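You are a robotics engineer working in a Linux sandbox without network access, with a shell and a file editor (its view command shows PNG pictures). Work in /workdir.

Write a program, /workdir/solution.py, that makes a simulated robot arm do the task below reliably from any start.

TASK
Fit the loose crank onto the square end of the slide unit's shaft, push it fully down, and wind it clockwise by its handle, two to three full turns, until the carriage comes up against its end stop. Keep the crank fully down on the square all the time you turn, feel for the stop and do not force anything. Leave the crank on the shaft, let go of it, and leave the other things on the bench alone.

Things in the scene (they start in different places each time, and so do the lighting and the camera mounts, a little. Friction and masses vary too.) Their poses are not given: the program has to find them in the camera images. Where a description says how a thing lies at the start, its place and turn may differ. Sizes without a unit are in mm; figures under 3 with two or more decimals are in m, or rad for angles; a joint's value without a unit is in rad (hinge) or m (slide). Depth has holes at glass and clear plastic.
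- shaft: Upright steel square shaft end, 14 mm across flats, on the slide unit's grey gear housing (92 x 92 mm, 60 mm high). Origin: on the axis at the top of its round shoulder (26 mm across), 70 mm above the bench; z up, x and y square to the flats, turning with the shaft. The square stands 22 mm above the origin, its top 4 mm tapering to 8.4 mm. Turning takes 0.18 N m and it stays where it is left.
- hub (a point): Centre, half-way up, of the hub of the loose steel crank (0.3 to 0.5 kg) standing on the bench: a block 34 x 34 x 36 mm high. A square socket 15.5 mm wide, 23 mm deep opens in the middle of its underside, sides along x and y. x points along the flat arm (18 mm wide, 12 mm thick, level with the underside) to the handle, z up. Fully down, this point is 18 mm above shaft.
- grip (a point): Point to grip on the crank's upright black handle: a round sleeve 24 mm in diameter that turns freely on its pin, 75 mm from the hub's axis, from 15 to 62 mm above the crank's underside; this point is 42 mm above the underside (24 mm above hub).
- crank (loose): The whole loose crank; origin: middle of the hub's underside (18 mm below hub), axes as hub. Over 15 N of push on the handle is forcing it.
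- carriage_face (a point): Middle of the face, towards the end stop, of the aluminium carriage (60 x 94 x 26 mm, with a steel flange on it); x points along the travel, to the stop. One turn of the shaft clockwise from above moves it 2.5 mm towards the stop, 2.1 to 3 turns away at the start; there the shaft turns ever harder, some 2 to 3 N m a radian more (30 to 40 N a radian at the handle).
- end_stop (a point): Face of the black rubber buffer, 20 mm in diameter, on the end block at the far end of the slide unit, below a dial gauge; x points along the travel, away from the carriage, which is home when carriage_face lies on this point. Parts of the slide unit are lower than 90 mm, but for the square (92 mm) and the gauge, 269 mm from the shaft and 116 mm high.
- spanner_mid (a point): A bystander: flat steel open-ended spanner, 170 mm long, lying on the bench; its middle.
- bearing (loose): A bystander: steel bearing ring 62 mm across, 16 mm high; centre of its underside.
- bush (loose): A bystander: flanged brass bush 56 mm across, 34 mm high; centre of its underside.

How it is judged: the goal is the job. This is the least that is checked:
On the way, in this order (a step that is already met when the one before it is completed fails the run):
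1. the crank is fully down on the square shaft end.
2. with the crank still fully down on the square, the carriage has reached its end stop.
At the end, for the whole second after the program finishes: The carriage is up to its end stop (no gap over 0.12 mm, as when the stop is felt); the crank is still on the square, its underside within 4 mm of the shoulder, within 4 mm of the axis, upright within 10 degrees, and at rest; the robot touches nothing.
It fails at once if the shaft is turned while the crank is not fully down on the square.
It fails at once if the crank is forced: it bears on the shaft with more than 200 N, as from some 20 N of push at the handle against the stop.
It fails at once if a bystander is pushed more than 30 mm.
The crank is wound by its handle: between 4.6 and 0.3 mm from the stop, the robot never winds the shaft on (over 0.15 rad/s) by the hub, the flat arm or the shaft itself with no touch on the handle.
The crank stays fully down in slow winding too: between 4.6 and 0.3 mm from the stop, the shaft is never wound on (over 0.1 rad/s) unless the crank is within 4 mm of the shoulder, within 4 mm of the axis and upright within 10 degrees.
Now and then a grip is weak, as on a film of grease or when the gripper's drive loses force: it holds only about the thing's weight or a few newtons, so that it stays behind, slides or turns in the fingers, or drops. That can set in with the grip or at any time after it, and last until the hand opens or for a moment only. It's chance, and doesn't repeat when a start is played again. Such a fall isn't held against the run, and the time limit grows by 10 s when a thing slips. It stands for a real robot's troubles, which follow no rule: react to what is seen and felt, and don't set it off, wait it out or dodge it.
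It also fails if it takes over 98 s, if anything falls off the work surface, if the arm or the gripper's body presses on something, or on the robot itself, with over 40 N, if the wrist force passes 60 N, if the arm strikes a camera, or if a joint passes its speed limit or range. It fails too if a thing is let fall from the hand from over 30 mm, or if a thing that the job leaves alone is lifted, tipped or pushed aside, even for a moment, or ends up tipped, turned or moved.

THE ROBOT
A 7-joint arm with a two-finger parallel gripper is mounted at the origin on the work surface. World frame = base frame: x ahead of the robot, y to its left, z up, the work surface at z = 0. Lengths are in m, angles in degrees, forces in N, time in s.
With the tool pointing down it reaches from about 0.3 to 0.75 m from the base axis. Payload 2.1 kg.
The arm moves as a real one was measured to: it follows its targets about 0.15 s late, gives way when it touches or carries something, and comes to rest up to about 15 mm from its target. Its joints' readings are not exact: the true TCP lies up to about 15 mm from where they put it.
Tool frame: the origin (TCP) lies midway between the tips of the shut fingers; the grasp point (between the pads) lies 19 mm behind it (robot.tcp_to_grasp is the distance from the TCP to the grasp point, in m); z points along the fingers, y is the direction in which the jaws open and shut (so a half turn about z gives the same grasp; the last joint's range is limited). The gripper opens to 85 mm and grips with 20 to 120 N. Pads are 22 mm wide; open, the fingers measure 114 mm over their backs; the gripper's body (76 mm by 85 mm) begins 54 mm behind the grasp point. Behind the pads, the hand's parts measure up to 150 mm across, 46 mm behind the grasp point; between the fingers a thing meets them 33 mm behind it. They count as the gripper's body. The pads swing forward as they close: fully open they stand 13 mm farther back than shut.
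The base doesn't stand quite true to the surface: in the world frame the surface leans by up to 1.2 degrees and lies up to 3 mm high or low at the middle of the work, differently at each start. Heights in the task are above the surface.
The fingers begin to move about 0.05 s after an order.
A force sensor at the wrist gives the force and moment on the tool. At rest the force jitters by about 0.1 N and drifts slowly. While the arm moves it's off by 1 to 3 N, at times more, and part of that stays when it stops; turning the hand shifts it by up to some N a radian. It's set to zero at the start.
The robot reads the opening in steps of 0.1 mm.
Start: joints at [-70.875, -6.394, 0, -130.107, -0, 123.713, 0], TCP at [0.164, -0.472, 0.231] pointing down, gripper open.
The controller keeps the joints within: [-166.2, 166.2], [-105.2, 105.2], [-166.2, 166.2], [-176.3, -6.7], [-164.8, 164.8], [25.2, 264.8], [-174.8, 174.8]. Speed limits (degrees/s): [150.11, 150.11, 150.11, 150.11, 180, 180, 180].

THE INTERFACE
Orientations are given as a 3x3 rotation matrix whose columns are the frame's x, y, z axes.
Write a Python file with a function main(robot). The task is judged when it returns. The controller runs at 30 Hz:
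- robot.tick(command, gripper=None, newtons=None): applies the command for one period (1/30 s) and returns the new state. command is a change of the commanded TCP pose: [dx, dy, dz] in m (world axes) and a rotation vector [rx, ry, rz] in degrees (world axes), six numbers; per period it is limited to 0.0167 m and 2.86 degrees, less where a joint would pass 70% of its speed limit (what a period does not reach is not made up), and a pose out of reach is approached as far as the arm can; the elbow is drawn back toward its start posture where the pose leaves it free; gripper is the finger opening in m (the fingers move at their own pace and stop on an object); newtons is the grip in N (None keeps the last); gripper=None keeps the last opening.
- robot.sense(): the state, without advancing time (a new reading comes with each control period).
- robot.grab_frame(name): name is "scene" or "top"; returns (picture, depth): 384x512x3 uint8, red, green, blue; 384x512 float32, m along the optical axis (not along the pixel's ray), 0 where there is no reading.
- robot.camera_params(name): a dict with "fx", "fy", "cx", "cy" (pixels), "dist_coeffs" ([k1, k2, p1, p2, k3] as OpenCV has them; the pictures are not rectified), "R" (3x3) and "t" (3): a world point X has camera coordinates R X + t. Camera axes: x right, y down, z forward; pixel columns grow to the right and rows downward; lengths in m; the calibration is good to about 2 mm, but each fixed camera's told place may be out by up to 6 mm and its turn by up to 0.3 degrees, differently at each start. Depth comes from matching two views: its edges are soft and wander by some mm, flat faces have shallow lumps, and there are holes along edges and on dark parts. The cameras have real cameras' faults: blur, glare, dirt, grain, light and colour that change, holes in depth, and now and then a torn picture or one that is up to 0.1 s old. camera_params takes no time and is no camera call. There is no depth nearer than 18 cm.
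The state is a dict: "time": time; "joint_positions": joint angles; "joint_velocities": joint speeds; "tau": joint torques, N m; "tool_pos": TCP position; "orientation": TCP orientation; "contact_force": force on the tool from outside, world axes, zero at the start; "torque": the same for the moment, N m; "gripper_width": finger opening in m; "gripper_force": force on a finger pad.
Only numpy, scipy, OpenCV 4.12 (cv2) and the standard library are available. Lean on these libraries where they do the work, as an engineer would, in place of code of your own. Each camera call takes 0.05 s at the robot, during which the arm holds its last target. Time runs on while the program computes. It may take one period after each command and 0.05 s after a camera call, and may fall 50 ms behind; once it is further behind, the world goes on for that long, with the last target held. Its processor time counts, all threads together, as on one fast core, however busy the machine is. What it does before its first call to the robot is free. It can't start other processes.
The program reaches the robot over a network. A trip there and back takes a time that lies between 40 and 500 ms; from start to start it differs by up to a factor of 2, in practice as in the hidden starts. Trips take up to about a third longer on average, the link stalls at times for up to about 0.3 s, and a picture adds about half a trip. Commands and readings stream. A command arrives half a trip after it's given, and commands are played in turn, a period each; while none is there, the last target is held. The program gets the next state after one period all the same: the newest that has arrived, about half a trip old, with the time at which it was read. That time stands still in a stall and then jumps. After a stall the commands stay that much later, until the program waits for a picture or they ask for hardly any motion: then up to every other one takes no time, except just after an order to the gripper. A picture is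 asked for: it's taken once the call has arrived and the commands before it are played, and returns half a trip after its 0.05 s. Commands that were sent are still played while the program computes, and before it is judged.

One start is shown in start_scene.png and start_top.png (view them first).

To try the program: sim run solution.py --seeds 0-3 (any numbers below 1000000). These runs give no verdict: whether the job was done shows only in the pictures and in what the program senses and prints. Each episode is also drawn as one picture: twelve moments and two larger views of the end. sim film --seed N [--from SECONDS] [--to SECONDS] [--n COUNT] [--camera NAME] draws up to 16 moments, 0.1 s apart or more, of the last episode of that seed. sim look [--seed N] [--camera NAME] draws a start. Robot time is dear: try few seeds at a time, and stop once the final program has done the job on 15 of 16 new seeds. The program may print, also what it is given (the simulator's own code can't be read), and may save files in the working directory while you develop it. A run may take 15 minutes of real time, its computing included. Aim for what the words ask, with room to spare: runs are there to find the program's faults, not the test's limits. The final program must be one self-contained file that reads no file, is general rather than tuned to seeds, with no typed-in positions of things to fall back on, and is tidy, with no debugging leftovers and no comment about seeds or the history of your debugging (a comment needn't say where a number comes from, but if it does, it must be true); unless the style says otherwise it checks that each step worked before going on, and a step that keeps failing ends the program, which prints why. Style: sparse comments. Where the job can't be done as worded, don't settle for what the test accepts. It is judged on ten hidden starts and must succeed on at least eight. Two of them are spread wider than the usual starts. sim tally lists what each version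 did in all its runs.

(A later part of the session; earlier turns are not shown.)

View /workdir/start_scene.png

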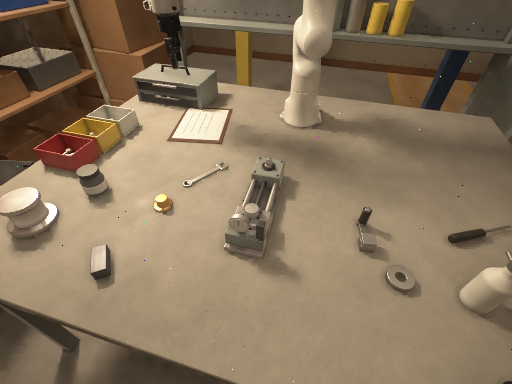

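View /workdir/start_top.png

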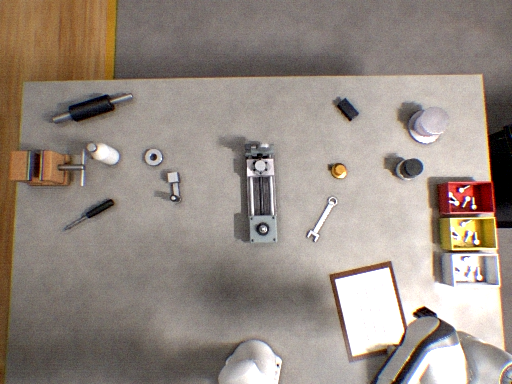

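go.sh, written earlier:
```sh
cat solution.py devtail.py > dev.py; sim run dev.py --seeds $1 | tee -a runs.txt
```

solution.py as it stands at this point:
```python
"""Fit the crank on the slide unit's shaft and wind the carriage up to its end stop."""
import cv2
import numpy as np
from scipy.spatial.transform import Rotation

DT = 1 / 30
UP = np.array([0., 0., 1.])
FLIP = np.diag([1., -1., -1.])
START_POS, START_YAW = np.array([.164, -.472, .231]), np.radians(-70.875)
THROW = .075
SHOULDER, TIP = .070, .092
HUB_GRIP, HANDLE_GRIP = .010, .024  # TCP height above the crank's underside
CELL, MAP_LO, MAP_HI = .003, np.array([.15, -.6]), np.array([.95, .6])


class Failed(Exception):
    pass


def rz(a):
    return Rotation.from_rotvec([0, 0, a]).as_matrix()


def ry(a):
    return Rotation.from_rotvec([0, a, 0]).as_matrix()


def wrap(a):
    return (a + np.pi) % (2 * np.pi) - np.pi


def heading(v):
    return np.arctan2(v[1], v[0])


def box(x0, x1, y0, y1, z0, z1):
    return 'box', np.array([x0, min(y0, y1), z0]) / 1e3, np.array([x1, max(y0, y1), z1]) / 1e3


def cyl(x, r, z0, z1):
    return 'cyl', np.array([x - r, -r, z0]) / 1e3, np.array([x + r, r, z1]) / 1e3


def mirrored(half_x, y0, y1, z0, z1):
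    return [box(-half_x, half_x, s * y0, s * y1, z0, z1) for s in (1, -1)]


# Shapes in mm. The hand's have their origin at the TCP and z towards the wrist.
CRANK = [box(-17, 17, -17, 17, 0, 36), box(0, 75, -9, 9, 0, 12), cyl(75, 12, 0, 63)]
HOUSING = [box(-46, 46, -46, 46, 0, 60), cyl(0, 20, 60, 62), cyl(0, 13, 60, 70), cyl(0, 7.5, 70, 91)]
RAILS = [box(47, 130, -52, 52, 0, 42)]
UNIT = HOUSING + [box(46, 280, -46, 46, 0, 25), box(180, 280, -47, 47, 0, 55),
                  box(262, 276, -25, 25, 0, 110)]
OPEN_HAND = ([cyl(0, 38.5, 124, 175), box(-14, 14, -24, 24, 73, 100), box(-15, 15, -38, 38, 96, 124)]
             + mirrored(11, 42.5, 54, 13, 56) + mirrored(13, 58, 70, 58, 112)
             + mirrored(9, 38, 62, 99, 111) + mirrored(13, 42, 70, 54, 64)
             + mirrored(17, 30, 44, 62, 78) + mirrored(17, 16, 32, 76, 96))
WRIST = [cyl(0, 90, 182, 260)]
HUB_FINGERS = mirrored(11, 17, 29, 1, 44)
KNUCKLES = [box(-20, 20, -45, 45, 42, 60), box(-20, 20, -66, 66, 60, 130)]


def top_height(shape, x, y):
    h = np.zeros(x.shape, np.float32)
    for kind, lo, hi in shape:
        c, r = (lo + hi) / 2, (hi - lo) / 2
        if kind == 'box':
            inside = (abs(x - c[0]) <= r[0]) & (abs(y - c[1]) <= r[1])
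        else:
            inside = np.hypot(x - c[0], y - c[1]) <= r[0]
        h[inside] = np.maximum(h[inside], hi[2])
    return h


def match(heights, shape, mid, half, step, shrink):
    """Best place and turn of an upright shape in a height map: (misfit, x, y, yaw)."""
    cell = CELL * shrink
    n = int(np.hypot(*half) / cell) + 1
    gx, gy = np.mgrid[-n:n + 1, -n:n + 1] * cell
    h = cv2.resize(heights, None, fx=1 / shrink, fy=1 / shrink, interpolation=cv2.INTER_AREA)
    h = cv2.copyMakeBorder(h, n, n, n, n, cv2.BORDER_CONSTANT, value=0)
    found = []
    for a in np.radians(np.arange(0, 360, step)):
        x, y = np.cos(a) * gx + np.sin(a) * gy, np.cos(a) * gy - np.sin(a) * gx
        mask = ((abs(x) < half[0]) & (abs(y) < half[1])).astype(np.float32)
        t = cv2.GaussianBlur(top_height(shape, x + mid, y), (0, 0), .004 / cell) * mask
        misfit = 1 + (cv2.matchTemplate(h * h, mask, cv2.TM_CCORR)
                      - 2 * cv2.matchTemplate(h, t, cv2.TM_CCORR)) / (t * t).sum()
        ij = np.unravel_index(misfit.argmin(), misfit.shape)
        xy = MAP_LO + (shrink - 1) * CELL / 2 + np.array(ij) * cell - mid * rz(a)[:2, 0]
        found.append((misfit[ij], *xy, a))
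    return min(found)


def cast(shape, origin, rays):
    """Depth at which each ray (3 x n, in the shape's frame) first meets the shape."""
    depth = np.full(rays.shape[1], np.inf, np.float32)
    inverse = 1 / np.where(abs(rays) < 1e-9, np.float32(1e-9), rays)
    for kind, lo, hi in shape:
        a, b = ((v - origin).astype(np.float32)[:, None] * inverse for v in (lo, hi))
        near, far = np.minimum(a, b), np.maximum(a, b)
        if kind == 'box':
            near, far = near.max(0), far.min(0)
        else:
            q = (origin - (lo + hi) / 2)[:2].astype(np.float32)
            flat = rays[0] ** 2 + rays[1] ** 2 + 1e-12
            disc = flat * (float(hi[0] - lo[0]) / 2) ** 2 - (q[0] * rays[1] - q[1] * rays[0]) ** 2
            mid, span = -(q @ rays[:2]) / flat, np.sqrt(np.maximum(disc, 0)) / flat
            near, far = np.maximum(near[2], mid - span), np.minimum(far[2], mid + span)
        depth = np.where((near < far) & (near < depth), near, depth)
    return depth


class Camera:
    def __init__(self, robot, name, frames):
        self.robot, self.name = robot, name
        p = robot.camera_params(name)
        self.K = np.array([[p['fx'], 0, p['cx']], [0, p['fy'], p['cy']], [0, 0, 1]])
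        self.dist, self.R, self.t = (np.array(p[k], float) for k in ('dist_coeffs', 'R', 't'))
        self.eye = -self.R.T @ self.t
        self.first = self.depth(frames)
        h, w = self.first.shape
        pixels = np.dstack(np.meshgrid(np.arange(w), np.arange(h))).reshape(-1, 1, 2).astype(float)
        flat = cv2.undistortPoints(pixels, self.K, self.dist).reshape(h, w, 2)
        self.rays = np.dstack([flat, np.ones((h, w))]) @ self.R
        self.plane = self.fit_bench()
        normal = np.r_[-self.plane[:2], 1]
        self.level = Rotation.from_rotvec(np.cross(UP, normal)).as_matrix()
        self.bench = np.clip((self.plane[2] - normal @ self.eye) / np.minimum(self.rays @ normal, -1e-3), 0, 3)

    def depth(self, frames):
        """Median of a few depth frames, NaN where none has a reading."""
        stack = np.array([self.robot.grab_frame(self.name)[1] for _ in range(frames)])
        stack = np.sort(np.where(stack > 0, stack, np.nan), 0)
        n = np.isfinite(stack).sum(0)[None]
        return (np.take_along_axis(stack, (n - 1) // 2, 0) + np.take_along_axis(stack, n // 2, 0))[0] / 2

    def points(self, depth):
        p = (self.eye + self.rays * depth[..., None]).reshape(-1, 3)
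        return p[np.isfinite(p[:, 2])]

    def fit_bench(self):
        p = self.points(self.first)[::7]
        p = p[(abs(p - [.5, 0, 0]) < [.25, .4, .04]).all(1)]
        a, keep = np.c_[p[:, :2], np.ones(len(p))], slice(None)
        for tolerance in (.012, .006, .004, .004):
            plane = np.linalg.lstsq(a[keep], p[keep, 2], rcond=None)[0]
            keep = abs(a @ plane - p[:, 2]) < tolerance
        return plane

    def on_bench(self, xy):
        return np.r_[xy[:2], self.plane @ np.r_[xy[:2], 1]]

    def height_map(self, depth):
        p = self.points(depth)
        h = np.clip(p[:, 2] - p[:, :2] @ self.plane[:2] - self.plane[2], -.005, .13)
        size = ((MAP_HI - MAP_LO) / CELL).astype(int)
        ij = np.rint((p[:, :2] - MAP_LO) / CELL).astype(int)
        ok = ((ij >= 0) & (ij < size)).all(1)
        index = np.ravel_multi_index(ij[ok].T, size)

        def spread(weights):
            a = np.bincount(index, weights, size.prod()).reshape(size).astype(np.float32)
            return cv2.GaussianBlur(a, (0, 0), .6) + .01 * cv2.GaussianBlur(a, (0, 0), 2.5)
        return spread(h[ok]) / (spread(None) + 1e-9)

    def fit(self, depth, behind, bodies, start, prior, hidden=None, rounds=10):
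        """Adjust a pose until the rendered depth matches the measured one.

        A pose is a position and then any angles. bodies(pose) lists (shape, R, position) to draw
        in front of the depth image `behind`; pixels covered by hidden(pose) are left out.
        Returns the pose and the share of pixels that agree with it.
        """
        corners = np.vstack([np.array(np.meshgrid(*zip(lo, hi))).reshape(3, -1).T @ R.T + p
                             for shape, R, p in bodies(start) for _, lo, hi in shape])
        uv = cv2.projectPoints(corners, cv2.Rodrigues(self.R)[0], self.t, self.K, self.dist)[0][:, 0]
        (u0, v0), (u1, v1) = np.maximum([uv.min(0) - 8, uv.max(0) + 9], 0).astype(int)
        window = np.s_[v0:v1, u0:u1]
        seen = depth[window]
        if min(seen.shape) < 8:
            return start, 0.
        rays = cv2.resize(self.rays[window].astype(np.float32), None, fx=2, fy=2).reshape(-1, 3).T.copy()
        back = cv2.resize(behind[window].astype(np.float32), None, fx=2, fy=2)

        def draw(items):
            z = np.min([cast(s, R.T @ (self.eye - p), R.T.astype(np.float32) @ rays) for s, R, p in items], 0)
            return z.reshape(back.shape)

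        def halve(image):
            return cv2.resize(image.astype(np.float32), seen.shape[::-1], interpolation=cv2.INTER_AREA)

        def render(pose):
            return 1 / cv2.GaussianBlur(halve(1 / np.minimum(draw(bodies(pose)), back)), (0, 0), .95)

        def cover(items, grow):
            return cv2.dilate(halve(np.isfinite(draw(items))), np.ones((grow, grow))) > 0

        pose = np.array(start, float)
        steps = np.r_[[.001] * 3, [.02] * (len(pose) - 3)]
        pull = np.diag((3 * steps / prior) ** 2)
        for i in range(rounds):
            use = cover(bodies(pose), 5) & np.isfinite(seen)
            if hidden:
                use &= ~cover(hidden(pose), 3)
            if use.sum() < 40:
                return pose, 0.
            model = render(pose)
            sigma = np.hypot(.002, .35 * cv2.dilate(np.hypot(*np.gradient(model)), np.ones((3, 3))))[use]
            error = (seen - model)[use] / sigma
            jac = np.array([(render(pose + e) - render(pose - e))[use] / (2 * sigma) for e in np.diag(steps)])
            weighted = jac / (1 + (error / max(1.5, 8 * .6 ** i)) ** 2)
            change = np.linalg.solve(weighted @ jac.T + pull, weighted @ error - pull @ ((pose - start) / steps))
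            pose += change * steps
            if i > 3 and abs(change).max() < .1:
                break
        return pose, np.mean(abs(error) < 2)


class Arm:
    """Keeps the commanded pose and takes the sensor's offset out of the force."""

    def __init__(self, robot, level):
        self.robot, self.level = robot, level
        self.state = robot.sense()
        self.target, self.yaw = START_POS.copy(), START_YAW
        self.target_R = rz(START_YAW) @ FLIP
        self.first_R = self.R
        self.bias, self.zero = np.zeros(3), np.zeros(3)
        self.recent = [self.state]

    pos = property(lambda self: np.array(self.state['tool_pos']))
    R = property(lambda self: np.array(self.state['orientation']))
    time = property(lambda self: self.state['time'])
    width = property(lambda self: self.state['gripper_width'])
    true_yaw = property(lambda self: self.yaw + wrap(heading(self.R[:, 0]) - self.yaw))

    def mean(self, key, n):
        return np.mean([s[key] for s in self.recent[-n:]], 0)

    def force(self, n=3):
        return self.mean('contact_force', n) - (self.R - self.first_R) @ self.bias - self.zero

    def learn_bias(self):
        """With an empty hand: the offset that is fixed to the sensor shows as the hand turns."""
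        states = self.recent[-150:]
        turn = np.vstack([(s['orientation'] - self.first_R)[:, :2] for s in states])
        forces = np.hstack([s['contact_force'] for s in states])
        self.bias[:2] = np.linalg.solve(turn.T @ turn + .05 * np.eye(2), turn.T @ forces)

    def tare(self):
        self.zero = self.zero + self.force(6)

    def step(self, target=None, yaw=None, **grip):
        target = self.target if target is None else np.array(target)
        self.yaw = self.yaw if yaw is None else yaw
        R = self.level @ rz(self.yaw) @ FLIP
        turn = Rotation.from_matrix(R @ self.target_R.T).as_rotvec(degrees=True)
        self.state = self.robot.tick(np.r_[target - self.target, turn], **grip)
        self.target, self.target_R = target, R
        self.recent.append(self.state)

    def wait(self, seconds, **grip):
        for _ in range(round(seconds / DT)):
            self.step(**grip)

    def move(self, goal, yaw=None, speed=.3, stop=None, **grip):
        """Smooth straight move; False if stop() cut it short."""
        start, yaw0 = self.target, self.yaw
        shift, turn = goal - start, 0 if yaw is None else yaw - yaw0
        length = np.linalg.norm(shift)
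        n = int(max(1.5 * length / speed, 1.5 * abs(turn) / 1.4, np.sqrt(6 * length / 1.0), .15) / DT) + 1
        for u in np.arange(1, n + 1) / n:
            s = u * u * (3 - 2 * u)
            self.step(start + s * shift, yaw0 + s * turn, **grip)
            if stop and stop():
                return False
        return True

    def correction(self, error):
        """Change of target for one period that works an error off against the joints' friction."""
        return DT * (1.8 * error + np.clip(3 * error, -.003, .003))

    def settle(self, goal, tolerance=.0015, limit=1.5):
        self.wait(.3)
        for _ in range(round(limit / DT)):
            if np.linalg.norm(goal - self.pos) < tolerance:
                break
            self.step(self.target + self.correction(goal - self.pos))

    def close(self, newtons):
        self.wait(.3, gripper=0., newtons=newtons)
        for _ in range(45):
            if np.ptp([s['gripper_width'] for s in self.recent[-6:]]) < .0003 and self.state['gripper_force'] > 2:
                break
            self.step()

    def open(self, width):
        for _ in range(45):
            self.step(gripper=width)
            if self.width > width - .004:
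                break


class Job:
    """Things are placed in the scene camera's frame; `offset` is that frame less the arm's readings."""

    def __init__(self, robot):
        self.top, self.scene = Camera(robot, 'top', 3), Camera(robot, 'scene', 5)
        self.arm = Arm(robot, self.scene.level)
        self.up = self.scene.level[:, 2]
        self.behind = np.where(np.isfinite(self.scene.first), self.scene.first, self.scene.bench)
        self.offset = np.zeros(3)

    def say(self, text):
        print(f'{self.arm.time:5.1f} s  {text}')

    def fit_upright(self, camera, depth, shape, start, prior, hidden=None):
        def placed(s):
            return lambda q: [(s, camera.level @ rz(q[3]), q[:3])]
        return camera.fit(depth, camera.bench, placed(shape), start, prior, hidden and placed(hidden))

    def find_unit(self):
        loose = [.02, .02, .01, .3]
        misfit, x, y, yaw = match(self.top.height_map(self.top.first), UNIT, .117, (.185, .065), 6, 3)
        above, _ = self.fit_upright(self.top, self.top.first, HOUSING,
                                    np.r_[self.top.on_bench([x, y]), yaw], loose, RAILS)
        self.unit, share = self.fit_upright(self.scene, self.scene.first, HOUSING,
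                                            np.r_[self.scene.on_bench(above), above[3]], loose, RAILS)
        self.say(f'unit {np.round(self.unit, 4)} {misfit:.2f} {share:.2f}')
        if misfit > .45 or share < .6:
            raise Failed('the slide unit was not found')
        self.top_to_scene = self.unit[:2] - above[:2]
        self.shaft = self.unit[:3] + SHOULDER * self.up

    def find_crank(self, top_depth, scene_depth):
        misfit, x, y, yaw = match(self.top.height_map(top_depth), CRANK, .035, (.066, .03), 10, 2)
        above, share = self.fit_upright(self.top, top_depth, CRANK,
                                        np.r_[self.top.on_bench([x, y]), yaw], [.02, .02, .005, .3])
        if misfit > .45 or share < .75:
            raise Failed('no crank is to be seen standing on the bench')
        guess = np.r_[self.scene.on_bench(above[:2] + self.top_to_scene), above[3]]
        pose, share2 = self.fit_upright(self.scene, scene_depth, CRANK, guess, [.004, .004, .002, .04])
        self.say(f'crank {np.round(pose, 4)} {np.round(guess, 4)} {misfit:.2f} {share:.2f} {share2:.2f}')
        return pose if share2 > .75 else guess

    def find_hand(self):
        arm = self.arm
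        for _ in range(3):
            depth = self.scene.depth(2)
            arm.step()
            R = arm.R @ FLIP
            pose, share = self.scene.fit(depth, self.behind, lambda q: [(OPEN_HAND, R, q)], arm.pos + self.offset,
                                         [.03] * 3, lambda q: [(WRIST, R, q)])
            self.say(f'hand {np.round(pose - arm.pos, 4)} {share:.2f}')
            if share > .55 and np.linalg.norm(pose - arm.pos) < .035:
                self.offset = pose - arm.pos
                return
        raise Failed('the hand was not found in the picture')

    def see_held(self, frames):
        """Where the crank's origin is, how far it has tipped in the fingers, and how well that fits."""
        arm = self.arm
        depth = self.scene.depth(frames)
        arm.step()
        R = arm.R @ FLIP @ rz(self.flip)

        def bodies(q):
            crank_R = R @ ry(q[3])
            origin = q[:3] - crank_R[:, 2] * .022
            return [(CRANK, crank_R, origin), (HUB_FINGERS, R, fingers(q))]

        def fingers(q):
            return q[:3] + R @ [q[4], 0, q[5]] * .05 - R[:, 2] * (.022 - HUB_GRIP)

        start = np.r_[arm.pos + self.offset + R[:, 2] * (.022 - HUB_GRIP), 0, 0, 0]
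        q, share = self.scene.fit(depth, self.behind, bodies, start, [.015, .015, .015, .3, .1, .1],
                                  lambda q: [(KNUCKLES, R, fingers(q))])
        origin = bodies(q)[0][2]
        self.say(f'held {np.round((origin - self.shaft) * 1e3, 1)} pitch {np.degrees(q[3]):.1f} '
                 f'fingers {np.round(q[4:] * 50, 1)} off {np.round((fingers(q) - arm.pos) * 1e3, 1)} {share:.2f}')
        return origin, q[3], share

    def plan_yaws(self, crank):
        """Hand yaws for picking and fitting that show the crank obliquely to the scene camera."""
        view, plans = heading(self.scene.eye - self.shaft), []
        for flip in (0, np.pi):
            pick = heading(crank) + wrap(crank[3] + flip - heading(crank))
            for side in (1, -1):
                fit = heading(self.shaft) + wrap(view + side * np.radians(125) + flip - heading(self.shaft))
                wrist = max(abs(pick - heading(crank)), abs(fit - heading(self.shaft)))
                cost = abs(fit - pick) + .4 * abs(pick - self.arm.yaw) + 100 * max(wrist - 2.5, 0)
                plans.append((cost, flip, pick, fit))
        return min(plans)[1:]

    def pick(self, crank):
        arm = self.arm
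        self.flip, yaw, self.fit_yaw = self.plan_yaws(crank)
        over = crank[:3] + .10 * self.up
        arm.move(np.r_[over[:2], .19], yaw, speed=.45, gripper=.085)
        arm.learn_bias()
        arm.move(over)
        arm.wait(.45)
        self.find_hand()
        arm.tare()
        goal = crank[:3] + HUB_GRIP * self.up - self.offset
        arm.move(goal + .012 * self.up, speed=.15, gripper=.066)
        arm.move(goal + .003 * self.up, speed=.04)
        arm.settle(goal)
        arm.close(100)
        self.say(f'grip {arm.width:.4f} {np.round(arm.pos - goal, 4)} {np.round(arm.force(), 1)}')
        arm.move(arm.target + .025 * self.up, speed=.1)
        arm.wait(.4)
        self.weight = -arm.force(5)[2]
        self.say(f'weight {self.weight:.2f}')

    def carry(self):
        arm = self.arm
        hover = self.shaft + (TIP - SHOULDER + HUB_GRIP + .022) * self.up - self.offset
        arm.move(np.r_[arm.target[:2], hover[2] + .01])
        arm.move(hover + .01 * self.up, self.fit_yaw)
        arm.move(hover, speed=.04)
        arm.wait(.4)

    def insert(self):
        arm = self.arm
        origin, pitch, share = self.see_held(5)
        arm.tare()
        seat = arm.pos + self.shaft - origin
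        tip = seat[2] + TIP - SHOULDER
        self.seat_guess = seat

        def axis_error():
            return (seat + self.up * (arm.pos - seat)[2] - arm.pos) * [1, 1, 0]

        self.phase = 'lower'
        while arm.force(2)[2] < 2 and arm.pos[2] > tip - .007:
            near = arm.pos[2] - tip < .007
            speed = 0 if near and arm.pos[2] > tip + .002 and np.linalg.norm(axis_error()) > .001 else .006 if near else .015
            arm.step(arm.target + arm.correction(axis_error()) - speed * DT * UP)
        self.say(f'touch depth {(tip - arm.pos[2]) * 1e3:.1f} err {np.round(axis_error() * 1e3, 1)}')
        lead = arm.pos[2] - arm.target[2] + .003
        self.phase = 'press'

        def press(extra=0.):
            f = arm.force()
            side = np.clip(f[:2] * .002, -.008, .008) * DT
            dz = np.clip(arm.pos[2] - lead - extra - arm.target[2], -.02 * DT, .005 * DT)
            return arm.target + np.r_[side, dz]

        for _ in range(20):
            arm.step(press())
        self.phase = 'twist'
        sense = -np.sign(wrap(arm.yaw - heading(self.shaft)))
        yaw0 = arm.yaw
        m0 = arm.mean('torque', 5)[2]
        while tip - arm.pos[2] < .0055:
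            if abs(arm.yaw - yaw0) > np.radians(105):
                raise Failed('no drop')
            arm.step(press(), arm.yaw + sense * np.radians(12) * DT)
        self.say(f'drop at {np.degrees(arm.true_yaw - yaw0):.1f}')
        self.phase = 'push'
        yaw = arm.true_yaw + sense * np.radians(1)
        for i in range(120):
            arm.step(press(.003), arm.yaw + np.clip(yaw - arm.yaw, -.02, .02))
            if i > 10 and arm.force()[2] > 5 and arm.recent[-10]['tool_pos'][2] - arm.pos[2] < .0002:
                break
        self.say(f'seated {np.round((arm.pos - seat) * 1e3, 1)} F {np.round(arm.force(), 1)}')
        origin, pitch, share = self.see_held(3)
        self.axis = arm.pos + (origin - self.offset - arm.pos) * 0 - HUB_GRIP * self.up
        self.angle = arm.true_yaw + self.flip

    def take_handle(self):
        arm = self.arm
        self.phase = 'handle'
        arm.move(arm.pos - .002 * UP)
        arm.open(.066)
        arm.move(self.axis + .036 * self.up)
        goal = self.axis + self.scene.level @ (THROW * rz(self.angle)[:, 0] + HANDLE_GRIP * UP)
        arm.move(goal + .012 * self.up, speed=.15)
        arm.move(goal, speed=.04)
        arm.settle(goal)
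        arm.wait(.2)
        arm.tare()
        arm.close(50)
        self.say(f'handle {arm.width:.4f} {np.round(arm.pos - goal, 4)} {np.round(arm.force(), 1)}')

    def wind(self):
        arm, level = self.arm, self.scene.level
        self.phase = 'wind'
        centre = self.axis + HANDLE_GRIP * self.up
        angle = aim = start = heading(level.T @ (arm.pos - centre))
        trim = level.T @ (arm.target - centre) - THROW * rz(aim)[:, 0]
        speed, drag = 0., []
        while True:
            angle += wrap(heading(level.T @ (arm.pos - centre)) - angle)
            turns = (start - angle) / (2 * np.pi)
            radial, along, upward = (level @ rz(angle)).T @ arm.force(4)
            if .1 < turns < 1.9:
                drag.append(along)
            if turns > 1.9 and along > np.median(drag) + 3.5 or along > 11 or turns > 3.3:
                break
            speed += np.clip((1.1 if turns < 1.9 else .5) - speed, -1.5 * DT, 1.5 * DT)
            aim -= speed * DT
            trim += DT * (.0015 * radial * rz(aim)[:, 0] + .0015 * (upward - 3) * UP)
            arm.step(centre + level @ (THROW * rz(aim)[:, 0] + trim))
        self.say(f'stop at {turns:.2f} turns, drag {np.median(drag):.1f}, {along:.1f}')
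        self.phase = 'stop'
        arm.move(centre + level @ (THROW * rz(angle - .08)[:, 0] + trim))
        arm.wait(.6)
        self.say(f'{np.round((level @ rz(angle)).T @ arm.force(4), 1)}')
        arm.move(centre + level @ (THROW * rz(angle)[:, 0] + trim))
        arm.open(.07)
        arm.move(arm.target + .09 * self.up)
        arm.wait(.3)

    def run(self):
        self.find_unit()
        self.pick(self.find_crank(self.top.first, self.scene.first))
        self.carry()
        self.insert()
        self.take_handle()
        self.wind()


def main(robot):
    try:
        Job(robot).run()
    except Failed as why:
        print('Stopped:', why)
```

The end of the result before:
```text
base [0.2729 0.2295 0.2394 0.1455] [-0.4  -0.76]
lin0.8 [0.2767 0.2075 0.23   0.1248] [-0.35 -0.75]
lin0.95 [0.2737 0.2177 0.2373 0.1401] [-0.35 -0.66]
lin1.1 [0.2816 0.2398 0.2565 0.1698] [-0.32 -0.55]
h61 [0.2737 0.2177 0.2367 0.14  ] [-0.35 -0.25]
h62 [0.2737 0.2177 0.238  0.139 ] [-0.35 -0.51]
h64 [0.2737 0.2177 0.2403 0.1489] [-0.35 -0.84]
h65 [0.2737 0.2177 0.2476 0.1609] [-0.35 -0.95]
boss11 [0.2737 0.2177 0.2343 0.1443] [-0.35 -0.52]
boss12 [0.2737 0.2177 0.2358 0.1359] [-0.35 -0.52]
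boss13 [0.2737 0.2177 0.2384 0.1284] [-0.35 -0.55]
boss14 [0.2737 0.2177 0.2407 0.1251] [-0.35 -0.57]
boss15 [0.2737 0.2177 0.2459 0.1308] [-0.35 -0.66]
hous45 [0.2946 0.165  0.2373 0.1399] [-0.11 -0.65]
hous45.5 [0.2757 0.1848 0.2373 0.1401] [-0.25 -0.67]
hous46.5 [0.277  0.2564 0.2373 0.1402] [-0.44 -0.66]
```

```bash
cd /workdir; python3 - <<'E'
s=open('solution.py').read()
def rep(a,b):
    global s
    assert a in s,a; s=s.replace(a,b)
rep("1 / cv2.GaussianBlur(halve(1 / np.minimum(draw(bodies(pose)), back)), (0, 0), .95)","cv2.GaussianBlur(halve(np.minimum(draw(bodies(pose)), back)), (0, 0), .85)")
rep("cyl(75, 12, 0, 63)]","cyl(75, 14, 0, 12), cyl(75, 12, 12, 62.5)]\nCRANK_ROOM = [box(-30, 100, -30, 30, 0, 76)]")
rep("box(-46, 46, -46, 46, 0, 60)","box(-45.5, 45.5, -45.5, 45.5, 0, 60)")
rep("HUB_FINGERS = mirrored(11, 17, 29, 1, 44)","HUB_FINGERS = mirrored(11, 16.5, 28.5, 3, 44)")
rep("class Failed(Exception):\n    pass\n","class Failed(Exception):\n    \"\"\"The job cannot go on.\"\"\"\n\n\nclass Retry(Exception):\n    \"\"\"A step went wrong in a way that a fresh grip may cure.\"\"\"\n")
rep("CELL, MAP_LO","TIME_LIMIT = 98\nSENSOR_TO_TCP = .27\nCELL, MAP_LO")
rep("""    def learn_bias(self):""","""    def twist(self, n=3):
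        \"\"\"Moment about the fingers' own axis, positive anticlockwise from above.\"\"\"
        return -self.mean('torque', n) @ self.R[:, 2]

    def learn_bias(self):""")
rep("SENSOR_TO_TCP = .27\n","")
s=s[:s.index("class Job:")]+'''class Job:
    """Things are placed in the scene camera's frame; `offset` is that frame less the arm's readings."""

    def __init__(self, robot):
        self.top, self.scene = Camera(robot, 'top', 3), Camera(robot, 'scene', 5)
        self.level = self.scene.level
        self.up = self.level[:, 2]
        self.arm = Arm(robot, self.level)
        self.behind = np.where(np.isfinite(self.scene.first), self.scene.first, self.scene.bench)
        self.offset = np.zeros(3)
        self.drag = []

    def say(self, text):
        print(f'{self.arm.time:5.1f} s  {text}')

    # Looking

    def fit_upright(self, camera, depth, shape, start, prior, hidden=None):
        def placed(s):
            return lambda q: [(s, camera.level @ rz(q[3]), q[:3])]
        return camera.fit(depth, camera.bench, placed(shape), start, prior, hidden and placed(hidden))

    def find_unit(self):
        top, scene, loose = self.top, self.scene, [.02, .02, .01, .3]
        misfit, x, y, yaw = match(top.height_map(top.first), UNIT, .117, (.185, .065), 6, 3)
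        above, _ = self.fit_upright(top, top.first, HOUSING, np.r_[top.on_bench([x, y]), yaw], loose, RAILS)
        unit, share = self.fit_upright(scene, scene.first, HOUSING, np.r_[scene.on_bench(above), above[3]],
                                       loose, RAILS)
        self.say(f'unit {np.round(unit, 4)} {misfit:.2f} {share:.2f}')  #D
        if misfit > .45 or share < .6:
            raise Failed('the slide unit was not found')
        self.top_to_scene = unit[:2] - above[:2]
        self.shaft = unit[:3] + SHOULDER * self.up

    def find_crank(self, top_depth, scene_depth):
        top, scene = self.top, self.scene
        misfit, x, y, yaw = match(top.height_map(top_depth), CRANK, .035, (.066, .03), 10, 2)
        above, share = self.fit_upright(top, top_depth, CRANK, np.r_[top.on_bench([x, y]), yaw],
                                        [.02, .02, .005, .3])
        self.say(f'crank {np.round(above, 4)} {misfit:.2f} {share:.2f}')  #D
        if misfit > .45 or share < .75:
            raise Failed('no crank is to be seen standing on the bench')
        guess = np.r_[scene.on_bench(above[:2] + self.top_to_scene), above[3]]
        pose, share = self.fit_upright(scene, scene_depth, CRANK, guess, [.004, .004, .002, .04])
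        pose = pose if share > .75 else guess
        R = rz(pose[3])
        room = cast(CRANK_ROOM, R.T @ (scene.eye - pose[:3]), (scene.rays @ R).reshape(-1, 3).T)
        self.behind = np.where(np.isfinite(room).reshape(self.behind.shape), scene.bench, self.behind)
        return pose

    def find_hand(self):
        arm = self.arm
        for _ in range(3):
            depth = self.scene.depth(2)
            arm.step()
            R = arm.R @ FLIP
            pose, share = self.scene.fit(depth, self.behind, lambda q: [(OPEN_HAND, R, q)], arm.pos + self.offset,
                                         [.03] * 3, lambda q: [(WRIST, R, q)], rounds=14)
            self.say(f'hand {np.round(pose - arm.pos, 4)} {share:.2f}')  #D
            if share > .6 and np.linalg.norm(pose - arm.pos) < .035:
                self.offset = pose - arm.pos
                return
        raise Failed('the hand was not found in the picture')

    def see_held(self, frames):
        """The crank in the fingers: its origin, pitch (handle down), shift in the grip, and the fit's share."""
        arm = self.arm
        depth = self.scene.depth(frames)
        arm.step()
        R = arm.R @ FLIP @ rz(self.flip)

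        def tcp(q):
            return q[:3] - R @ [q[4] / 20, 0, q[5] / 20 + PIVOT - HUB_GRIP]

        def bodies(q):
            pitched = R @ ry(q[3])
            return [(CRANK, pitched, q[:3] - PIVOT * pitched[:, 2]), (HUB_FINGERS, R, tcp(q))]

        pivot, fits = arm.pos + self.offset + (PIVOT - HUB_GRIP) * R[:, 2], []
        for pitch, rise in ((0, 0), (.25, 0), (.55, 0), (.9, 0), (1.3, 0), (0, .015), (0, -.012)):
            fits.append(self.scene.fit(depth, self.behind, bodies, np.r_[pivot + rise * UP, pitch, 0, rise * 20],
                                       [.01, .01, .01, .3, .15, .2], lambda q: [(KNUCKLES, R, tcp(q))]))
            if fits[0][1] > .93:
                break
        q, share = max(fits, key=lambda fit: fit[1])
        held = Held(bodies(q)[0][2], q[3], q[4:] / 20, share)
        self.say(f'held {np.round((held.origin - self.shaft) * 1e3, 1)} pitch {np.degrees(q[3]):.1f} shift {np.round(q[4:] * 50, 1)} off {np.round((tcp(q) - arm.pos) * 1e3, 1)} {np.round([f[1] for f in fits], 2)}')  #D
        self.held = held
        return held

    def see_on_shaft(self):
        """Check that the free crank is down on the shaft, and update the angle of its handle."""
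        arm = self.arm

        def bodies(q):
            return [(CRANK, self.level @ rz(q[3]) @ ry(q[4]), q[:3])]

        for _ in range(2):
            depth = self.scene.depth(3)
            arm.step()
            hand, fits = [(OPEN_HAND, arm.R @ FLIP, arm.pos + self.offset)], []
            for turn in (0, .25, -.25, .5, -.5, .8, 1.1):
                fits.append(self.scene.fit(depth, self.behind, bodies, np.r_[self.shaft, self.angle + turn, .03],
                                           [.003, .003, .01, .3, .05], lambda q: hand))
                if fits[-1][1] > .93:
                    break
            q, share = max(fits, key=lambda fit: fit[1])
            self.say(f'free {np.round((q[:3] - self.shaft) * 1e3, 1)} turn {np.degrees(q[3] - self.angle):.1f} pitch {np.degrees(q[4]):.1f} {np.round([f[1] for f in fits], 2)}')  #D
            if share > .8 and np.linalg.norm(q[:3] - self.shaft) < .006:
                self.angle = q[3]
                return
        raise Failed('the crank is not to be seen fully down on the shaft')

    # Fitting the crank

    def plan_yaws(self, crank):
        """Hand yaws for picking and for fitting, the latter with the handle in the scene camera's view."""
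        view, plans = heading(self.scene.eye - self.shaft), []
        for flip in (0, np.pi):
            pick = heading(crank) + wrap(crank[3] + flip - heading(crank))
            for side in (1, -1):
                fit = heading(self.shaft) + wrap(view + side * np.radians(65) + flip - heading(self.shaft))
                wrist = max(abs(pick - heading(crank)), abs(fit - heading(self.shaft)))
                cost = abs(fit - pick) + .4 * abs(pick - self.arm.yaw) + 100 * max(wrist - 2.5, 0)
                plans.append((cost, flip, pick, fit))
        return min(plans)[1:]

    def lost(self):
        return self.arm.width < .028

    def check_held(self, frames, sure):
        if self.lost():
            raise Retry('the crank has left the fingers')
        held = self.see_held(frames)
        if sure and held.share < .8:
            held = self.see_held(frames)
        if sure and held.share < .8:
            raise Retry('the crank is not to be seen in the fingers')
        slack = 1 if sure else 1.5
        if held.share > .8 and (abs(held.pitch) > .085 * slack or abs(held.shift).max() > .008 * slack):
            raise Retry('the crank has moved in the fingers')
        return held

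    def pick(self, crank):
        arm = self.arm
        self.flip, self.pick_yaw, self.fit_yaw = self.plan_yaws(crank)
        self.held = None
        arm.move(np.r_[crank[:2], .19], self.pick_yaw, speed=.45, gripper=.085)
        arm.move(crank[:3] + .10 * self.up)
        arm.wait(.45)
        arm.learn_bias()
        self.find_hand()
        arm.tare()
        self.pick_pos = goal = crank[:3] + HUB_GRIP * self.up - self.offset
        if not self.reach_down(goal, .066):
            raise Retry('the fingers met something on the way down to the hub')
        arm.close(100)
        self.say(f'grip {arm.width:.4f} {arm.state["gripper_force"]:.0f} {np.round(arm.pos - goal, 4)} {np.round(arm.force(), 1)}')  #D
        if not .03 < arm.width < .037:
            raise Retry('the fingers did not close on the hub')
        arm.move(arm.target + .027 * self.up, speed=.1)
        arm.wait(.35)
        self.weight = -arm.force(5)[2]
        self.say(f'weight {self.weight:.2f} lift {(arm.pos - goal)[2] * 1e3:.0f} {arm.state["gripper_force"]:.0f}')  #D
        self.check_held(2, sure=False)
        if self.weight < 2 or arm.state['gripper_force'] < 40:
            raise Retry('the crank is not firmly held')

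    def reach_down(self, goal, opening):
        arm = self.arm

        def bump():
            return arm.force(2)[2] > 9

        if not (arm.move(goal + .012 * self.up, speed=.12, stop=bump, gripper=opening)
                and arm.move(goal + .002 * self.up, speed=.04, stop=bump)):
            arm.move(arm.pos + .02 * UP)
            return False
        arm.settle(goal)
        return True

    def put_back(self):
        """Stand a badly held crank where it came from, rolling it level over the end of its arm."""
        arm = self.arm
        if arm.width < .06 and not self.lost() and arm.pos[2] > self.pick_pos[2] + .008 and self.held is not False:
            pitch = np.clip(self.held.pitch, 0, 1.4) if self.held else 0

            def rolled(a):
                toe = np.array([.089, 0, -PIVOT])
                return self.pick_pos + self.level @ rz(self.pick_yaw + self.flip) @ (toe - ry(a) @ toe)

            if np.linalg.norm((arm.pos - self.pick_pos)[:2]) > .03:
                height = self.hover()[2] + rolled(pitch)[2] - self.pick_pos[2]
                (arm.move(np.r_[arm.target[:2], height], stop=self.lost)
                 and arm.move(np.r_[rolled(pitch)[:2], height], self.pick_yaw, stop=self.lost)
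                 and arm.move(rolled(pitch) + .025 * UP, speed=.2, stop=self.lost))

            def down():
                return self.lost() or arm.force(2)[2] > 14

            if not down() and arm.move(rolled(pitch), speed=.04, stop=down):
                for a in np.linspace(pitch, 0, int(pitch / .02) + 1):
                    arm.step(rolled(a), newtons=20)
                    if down():
                        break
            arm.wait(.3)
        arm.open(.075)
        arm.move(np.r_[arm.target[:2], .2], gripper=.085)

    def hover(self):
        return self.shaft + (TIP - SHOULDER + HUB_GRIP + .02) * self.up - self.offset

    def carry(self):
        arm, hover = self.arm, self.hover()
        if not (arm.move(np.r_[arm.target[:2], hover[2] + .008], stop=self.lost)
                and arm.move(hover + .008 * self.up, self.fit_yaw, stop=self.lost)):
            raise Retry('the crank has left the fingers')
        arm.move(hover, speed=.05)
        arm.wait(.35)

    def depth_on(self):
        """How far the crank's underside is below the tip of the square, by the arm's readings."""
        return self.seat[2] + TIP - SHOULDER - self.arm.pos[2]

    def pressed(self, newtons, centring=True):
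        """Next target for bearing down with a set force while giving way sideways."""
        if self.lost():
            raise Retry('the crank has left the fingers')
        force = self.arm.force()
        side = np.clip(.002 * force[:2], -.008, .008) * centring
        sink = .0013 * (newtons - force[2]) + .005 * (force[2] < 1.5)
        return self.arm.target + DT * np.r_[side, -np.clip(sink, -.012, .016)]

    def touch_down(self):
        arm = self.arm
        self.phase = 'lower'  #D
        for _ in range(round(6 / DT)):
            depth = self.depth_on()
            if depth > .006 or arm.force(2)[2] > 2 or self.lost():
                break
            error = (self.seat + self.up * (arm.pos - self.seat)[2] - arm.pos) * [1, 1, 0]
            speed = .016 if depth < -.008 else .002 if depth < 0 and np.linalg.norm(error) > .0012 else .007
            arm.step(arm.target + arm.correction(error) - speed * DT * UP)
        self.say(f'touch depth {self.depth_on() * 1e3:.1f} err {np.round(error * 1e3, 1)}')  #D
        self.phase = 'press'  #D
        for _ in range(15):
            arm.step(self.pressed(5))
        self.say(f'pressed depth {self.depth_on() * 1e3:.1f} F {np.round(arm.force(), 1)}')  #D

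    def seek_socket(self):
        """Slide in a widening spiral until the socket sinks over the tip."""
        arm = self.arm
        self.phase = 'seek'  #D
        middle, first = arm.target.copy(), self.depth_on()
        for t in np.arange(0, 7, DT):
            if self.depth_on() > first + .0015 or np.linalg.norm(arm.force()[:2]) > 7:
                break
            xy = middle[:2] + min(.008 * t, .003 + .0012 * t) * rz(4 * t)[:2, 0]
            arm.step(np.r_[xy, self.pressed(5, centring=False)[2]])
        arm.step(np.r_[(middle + arm.pos - self.seat)[:2], arm.target[2]])
        for _ in range(15):
            arm.step(self.pressed(5))
        self.say(f'sought depth {self.depth_on() * 1e3:.1f} {np.round((arm.pos - self.seat) * 1e3, 1)}')  #D

    def twist_on(self, free_twist):
        """Turn lightly on the taper, far below the shaft's own drag, until the squares match."""
        arm = self.arm
        self.phase = 'twist'  #D
        sense, first = -np.sign(arm.yaw - heading(self.shaft)), arm.yaw
        for _ in range(round(12 / DT)):
            if self.depth_on() > .009:
                self.say(f'drop at {np.degrees(arm.true_yaw - first):.1f}')  #D
                return True
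            if abs(arm.yaw - first) > np.radians(100):
                break
            if sense * (free_twist - arm.twist()) > .11:
                sense = -sense
                self.say('reverse')  #D
            rate = np.radians(14 if self.depth_on() < .0045 else 9) * np.clip(arm.force()[2] / 2 - 1, 0, 1)
            arm.step(self.pressed(5), arm.yaw + sense * rate * DT)
        return False

    def push_home(self, free_twist):
        arm = self.arm
        self.phase = 'push'  #D
        for _ in range(round(5 / DT)):
            arm.step(self.pressed(9), arm.yaw + DT * np.clip(1.2 * (arm.twist() - free_twist), -.12, .12))
            resting = arm.recent[-10]['tool_pos'][2] - arm.pos[2] < .0003 and arm.force(6)[2] > 7.5
            if resting and self.depth_on() > .019 or self.depth_on() > .027:
                break
        self.say(f'seated {np.round((arm.pos - self.seat) * 1e3, 1)} F {np.round(arm.force(), 1)}')  #D
        return self.depth_on() > .019

    def insert(self):
        arm = self.arm
        for attempt in range(3):
            held = self.check_held(4, sure=True)
            arm.tare()
            free_twist = arm.twist(6)
            self.seat = arm.pos + self.shaft - held.origin
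            self.seat_guess = self.seat  #D
            self.touch_down()
            if self.depth_on() < (.002 if attempt == 0 else .0035):
                self.seek_socket()
            if self.twist_on(free_twist) and self.push_home(free_twist):
                after = self.see_held(3)
                if after.share > .75 and abs(after.origin - self.shaft)[2] < .004:
                    self.angle = arm.true_yaw + self.flip
                    self.axis = arm.pos + self.level @ rz(self.angle) @ [after.shift[0], 0, after.shift[1] - HUB_GRIP]
                    return
            self.say('the crank did not go fully down; lifting it off')
            arm.move(np.r_[arm.target[:2], self.hover()[2] + .01], speed=.06)
            arm.move(self.hover() + .008 * self.up, self.fit_yaw)
            arm.move(self.hover(), speed=.05)
            arm.wait(.35)
        raise Retry('the crank would not go on the square')

    def fit_crank(self):
        depths = self.top.first, self.scene.first
        for _ in range(4):
            try:
                self.pick(self.find_crank(*depths))
                self.carry()
                self.insert()
                self.say('the crank is fully down on the square')
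                return
            except Retry as why:
                self.say(why)
            self.put_back()
            aside = rz(heading(self.arm.target) - np.sign(self.arm.target[1] + .1) * .9) @ [.42, 0, .25]
            self.arm.move(aside, heading(aside), speed=.45)
            self.arm.wait(.3)
            depths = self.top.depth(3), self.scene.depth(3)
        raise Failed('the crank could not be fitted')

    # Winding

    def let_go(self, opening):
        """Take the load off, open, and rise clear of the handle."""
        arm = self.arm
        self.phase = 'letgo'  #D
        for _ in range(15):
            arm.step(arm.target + DT * np.clip(.002 * (arm.force() - 2 * UP), -.015, .015))
        arm.open(opening)
        arm.move(np.r_[arm.target[:2], self.axis[2] + .1], speed=.2)

    def handle_at(self, angle):
        return self.axis + self.level @ (THROW * rz(angle)[:, 0] + HANDLE_GRIP * UP)

    def take_handle(self):
        """Grip with the jaws along the crank's arm, which takes out its sag on the square."""
        arm = self.arm
        self.phase = 'handle'  #D
        ahead = heading(self.axis)
        yaw = ahead + wrap(2 * (self.angle + np.pi / 2 - ahead)) / 2
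        arm.move(self.handle_at(self.angle) + .076 * self.up, yaw, gripper=.085)
        arm.wait(.3)
        self.see_on_shaft()
        arm.tare()
        goal = self.handle_at(self.angle)
        arm.move(goal + .06 * self.up, gripper=.052)
        if not self.reach_down(goal, .052):
            raise Retry('the fingers met something on the way down to the handle')
        arm.close(50)
        self.say(f'handle {arm.width:.4f} {arm.state["gripper_force"]:.0f} {np.round(arm.pos - goal, 4)} {np.round(arm.force(), 1)}')  #D
        if not .021 < arm.width < .026:
            raise Retry('the fingers did not close on the handle')

    def wind(self):
        """Lead the handle round, giving way radially and bearing down a little, until the stop is felt."""
        arm, level = self.arm, self.level
        self.phase = 'wind'  #D
        centre, height = self.axis + HANDLE_GRIP * self.up, arm.pos @ self.up
        aim = self.angle
        trim = level.T @ (arm.target - self.handle_at(aim))
        speed, felt_at, firm = 0., None, 0
        while firm < 8:
            place = level.T @ (arm.pos - centre)
            if arm.width < .02 or arm.state['gripper_force'] < 20:
                raise Retry('the handle is no longer firmly held')
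            self.angle += wrap(heading(place) - self.angle)
            if abs(np.hypot(*place[:2]) - THROW) > .008 or abs(arm.pos @ self.up - height) > .007:
                raise Retry('the handle has moved in the fingers')
            turns = (self.first_angle - self.angle) / (2 * np.pi)
            radial, against, upward = (level @ rz(self.angle)).T @ arm.force(3)
            if .1 < turns < 1.85:
                self.drag.append(against)
            if turns > 3.3:
                raise Failed('no stop was felt in more than three turns')
            if turns < 1.85 and against > 8 or np.linalg.norm([radial, against, upward]) > 14:
                arm.step(arm.pos)
                raise Retry('the crank is too hard to turn')
            extra = against - np.median(self.drag) if turns > 1.9 else 0

            if felt_at is None and extra > 2:
                self.say(f'felt at {turns:.2f}, drag {np.median(self.drag):.1f}')  #D
                felt_at, speed, aim = self.angle, 0., max(aim, min(self.angle - .08, aim + .2))
            if felt_at is None:
                hurry = 2 * np.pi * (3.05 - turns) / max(TIME_LIMIT - 4 - arm.time, 1)
                wanted = 1. if turns < 1.85 else np.clip(hurry, .35, .6)
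                speed += np.clip(wanted - speed, -1.5 * DT, 1.5 * DT)
            else:
                speed = np.clip(.04 * (3.5 - extra), -.15, .15)
                still = np.linalg.norm(arm.pos - arm.recent[-8]['tool_pos']) < .001
                firm = firm + 1 if extra > 2.2 and still else 0
                if felt_at - self.angle > .3:
                    felt_at = None
            aim -= speed * DT
            trim += DT * .0015 * (radial * rz(aim)[:, 0] + (upward - 3) * UP)
            arm.step(self.handle_at(aim) + level @ trim)
        self.say(f'the stop is felt after {turns:.2f} turns, with {against:.1f} N on the handle')

    def wind_to_stop(self):
        self.first_angle = self.angle
        self.let_go(.06)
        for _ in range(5):
            try:
                self.take_handle()
                self.wind()
                return
            except Retry as why:
                self.say(why)
            finally:
                self.let_go(.052)
        raise Failed('the crank could not be wound to the stop')

    def run(self):
        self.find_unit()
        self.fit_crank()
        self.wind_to_stop()
        self.arm.wait(.3, gripper=.085)
        self.see_on_shaft()
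        self.say('done')


def main(robot):
    try:
        Job(robot).run()
    except Failed as why:
        print('Stopped:', why)
'''
rep("import cv2\n","from collections import namedtuple\n\nimport cv2\n")
rep("TIME_LIMIT = 98\n","PIVOT = .022  # middle of the pads' patch on the hub, above the underside\nTIME_LIMIT = 98\n")
rep("\n\nclass Failed(","\nHeld = namedtuple('Held', 'origin pitch shift share')\n\n\nclass Failed(")
rep(" and self.held is not False","")
rep("self.recent[-150:]","self.recent[-200:]")
rep("""        states = self.recent[-200:]
""","""        if self.bias.any():
            return
        states = self.recent
""")
open('solution.py','w').write(s)
E
sh go.sh 0,2,3,4 || sh go.sh 2-4
```

```text
seed 0: ran (61.69 s, 0.52 s of it while the program computed)
  peaks (forces smoothed over 0.04 s; joint_speed as a share of its limit): {'wrist_N': 9.84, 'joint_speed': 0.4}
  printed:
      1.6 s  unit [ 0.5034 -0.0542  0.0081  6.0084] 0.19 0.97
      1.6 s  crank [0.5119 0.2693 0.0081 1.9163] 0.18 0.97
      6.2 s  hand [-0.0081 -0.0007  0.0039] 0.86
      9.3 s  grip 0.0326 101 [ 0.0024  0.002  -0.0011] [-3.7 -2.1  6.7]
     10.0 s  weight 4.21 lift 16 99
     10.5 s  held [ 10.3 326.5 -48.3] pitch -0.3 shift [-0.2 -2.5] off [-10.3  -1.8   7. ] [0.98]
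     14.4 s  held [-6.2 -0.2 35.1] pitch -2.2 shift [-0.9  1.7] off [-9.8  2.3  0.5] [0.98]
     17.8 s  touch depth 5.2 err [ 1.1  0.  -0. ]
     18.3 s  pressed depth 5.5 F [-1.2 -0.3  4.6]
     23.4 s  drop at 39.1
     25.6 s  seated [-2.   0.5 -2.6] F [-2.  -0.3  8.6]
     26.5 s  held [-2.9  0.4 -2.7] pitch -3.6 shift [ 1.2 -2.2] off [-9.2 -0.2  4.3] [0.98]
     26.5 s  the crank is fully down on the square
     31.0 s  free [-1.4 -0.5 -1.1] turn 1.3 pitch 0.3 [0.98]
     33.9 s  handle 0.0229 48 [0.0013 0.0009 0.0001] [-0.3 -0.3  1.2]
     55.9 s  felt at 2.44, drag 2.7
     57.5 s  the stop is felt after 2.45 turns, with 6.3 N on the handle
     60.2 s  free [-1.1 -0.1 -0.7] turn 5.6 pitch 1.2 [0.99]
     60.2 s  done
    saved 41400
seed 2: ran (67.48 s, 0.42 s of it while the program computed)
  peaks (forces smoothed over 0.04 s; joint_speed as a share of its limit): {'wrist_N': 12.54, 'joint_speed': 0.39}
  printed:
      1.4 s  unit [ 5.1480e-01  2.6300e-02 -5.8000e-03  6.0405e+00] 0.19 0.98
      1.4 s  crank [0.4864 0.3735 0.01   3.2242] 0.20 0.96
      6.5 s  hand [-0.0111  0.003  -0.0067] 0.83
      9.3 s  grip 0.0326 100 [ 0.0023  0.002  -0.0008] [-1.5 -1.5  3. ]
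     10.1 s  weight 2.35 lift 17 99
     10.6 s  held [-30.8 360.8 -44.1] pitch -4.3 shift [-1.3  0.1] off [-12.7   2.1  -4.8] [0.99]
     14.7 s  held [-5.  -2.1 33.5] pitch 2.6 shift [0.7 1.2] off [-11.9   4.9 -11.2] [0.98]
     17.2 s  touch depth 3.0 err [-0.7 -0.2 -0. ]
     17.7 s  pressed depth 3.8 F [-0.7 -0.   3.9]
     21.2 s  drop at 25.9
     23.7 s  seated [-2.6 -0.5 -1.3] F [-0.9  0.1  7.9]
     24.4 s  held [-2.9 -0.  -0.8] pitch 1.7 shift [1.3 1.1] off [-12.2   4.4 -10.5] [0.99]
     24.4 s  the crank is fully down on the square
     28.7 s  free [-1.7 -0.8  0.5] turn 4.3 pitch 4.2 [0.99]
     32.6 s  handle 0.0234 48 [0.006  0.0026 0.0027] [-0.9  0.3  2.8]
     62.5 s  felt at 2.88, drag 2.8
     63.4 s  the stop is felt after 2.89 turns, with 5.2 N on the handle
     66.1 s  free [-1.7 -0.5  0.1] turn 6.3 pitch 1.1 [0.99]
     66.1 s  done
    saved 53670
seed 3: ran (60.42 s, 0.53 s of it while the program computed)
  peaks (forces smoothed over 0.04 s; joint_speed as a share of its limit): {'wrist_N': 15.38, 'joint_speed': 0.47}
  printed:
      1.2 s  unit [ 0.4413  0.0484 -0.0052  0.0488] 0.13 0.98
      1.2 s  crank [3.9010e-01 3.1600e-01 3.6000e-03 5.6762e+00] 0.12 0.97
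      5.8 s  hand [-0.0056 -0.0009 -0.0028] 0.91
      8.7 s  grip 0.0328 100 [ 0.0017  0.0024 -0.0011] [-2.9 -2.4  7.2]
      9.5 s  weight 3.31 lift 17 99
      9.8 s  held [-43.3 281.7 -51.5] pitch 1.0 shift [-1.1  0.2] off [-5.8 -1.5 -0. ] [0.99]
     13.3 s  held [-4.   0.9 41.9] pitch 1.2 shift [-0.   2.3] off [-4.3  2.3 -1.3] [0.99]
     16.2 s  touch depth 3.9 err [-0.3 -0.4 -0. ]
     16.7 s  pressed depth 5.4 F [-0.9  0.2  4.3]
     17.8 s  drop at 5.0
     19.1 s  seated [-0.   0.1  0.4] F [-2.3 -0.4  8.4]
     19.7 s  held [-1.5  1.   1.1] pitch 2.1 shift [-1.7  1.9] off [-4.5  1.7 -0.1] [0.99]
     19.7 s  the crank is fully down on the square
     23.9 s  free [-0.6 -0.5 -0.9] turn 0.2 pitch 1.2 [0.98]
     27.0 s  handle 0.0229 49 [ 0.0035 -0.0003  0.0014] [-0.2 -0.4  2.2]
     48.4 s  felt at 2.40, drag 2.8
     48.8 s  the crank is too hard to turn
     52.1 s  free [-0.9 -0.4 -0.7] turn 6.1 pitch 0.1 [0.99]
     55.2 s  handle 0.0229 48 [0.0011 0.0023 0.0003] [-7.6  0.6  7. ]
     56.0 s  felt at 2.40, drag 2.8
     56.5 s  the stop is felt after 2.40 turns, with 5.7 N on the handle
     59.0 s  free [-1.5  0.  -0.6] turn 7.1 pitch 0.2 [1.]
     59.0 s  done
    saved 32485
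seed 4: ran (67.78 s, 0.54 s of it while the program computed)
  peaks (forces smoothed over 0.04 s; joint_speed as a share of its limit): {'wrist_N': 15.93, 'joint_speed': 0.42}
  printed:
      1.7 s  unit [ 0.5528 -0.032   0.0078  6.046 ] 0.19 0.97
      1.7 s  crank [ 0.5473  0.2371 -0.0055  2.4493] 0.17 0.98
      6.4 s  hand [-0.0116  0.0002  0.0014] 0.83
      9.6 s  grip 0.0326 100 [ 0.0032  0.0025 -0.0012] [-3.8 -1.8  7.1]
     10.3 s  weight 3.02 lift 16 99
     10.8 s  held [ -1.3 270.7 -52.3] pitch -1.3 shift [ 0.6 -2.1] off [-12.5  -0.2   5.6] [0.99]
     14.5 s  held [-3.3 -1.2 38. ] pitch 0.9 shift [0.5 2.6] off [-11.8   1.4   0.6] [0.97]
     16.8 s  touch depth 1.5 err [-0.8 -0.6 -0. ]
     17.3 s  pressed depth 2.1 F [-1.5  0.3  4.4]
     24.6 s  drop at 71.6
     26.2 s  seated [-2.2 -1.5 -0.4] F [-2.   0.4  7.9]
     26.9 s  held [-0.6 -1.   0.1] pitch 2.7 shift [-0.3 -1.7] off [-11.3   2.5   5.6] [1.]
     26.9 s  the crank is fully down on the square
     31.2 s  free [-1.1  0.1  0.1] turn 2.7 pitch 1.1 [0.98]
     34.8 s  handle 0.0229 48 [0.0006 0.0028 0.0039] [-7.3  2.5  6.5]
     62.9 s  felt at 2.78, drag 2.7
     63.6 s  the stop is felt after 2.79 turns, with 6.8 N on the handle
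     66.3 s  free [-0.8 -0.2 -0.3] turn 4.1 pitch 0.7 [0.99]
     66.3 s  done
    saved 29689
seed 0 drawn, picture: /workdir/pics/film_12_0.png
seed 2 drawn, picture: /workdir/pics/film_12_2.png
seed 3 drawn, picture: /workdir/pics/film_12_3.png
seed 4 drawn, picture: /workdir/pics/film_12_4.png
4 run
```

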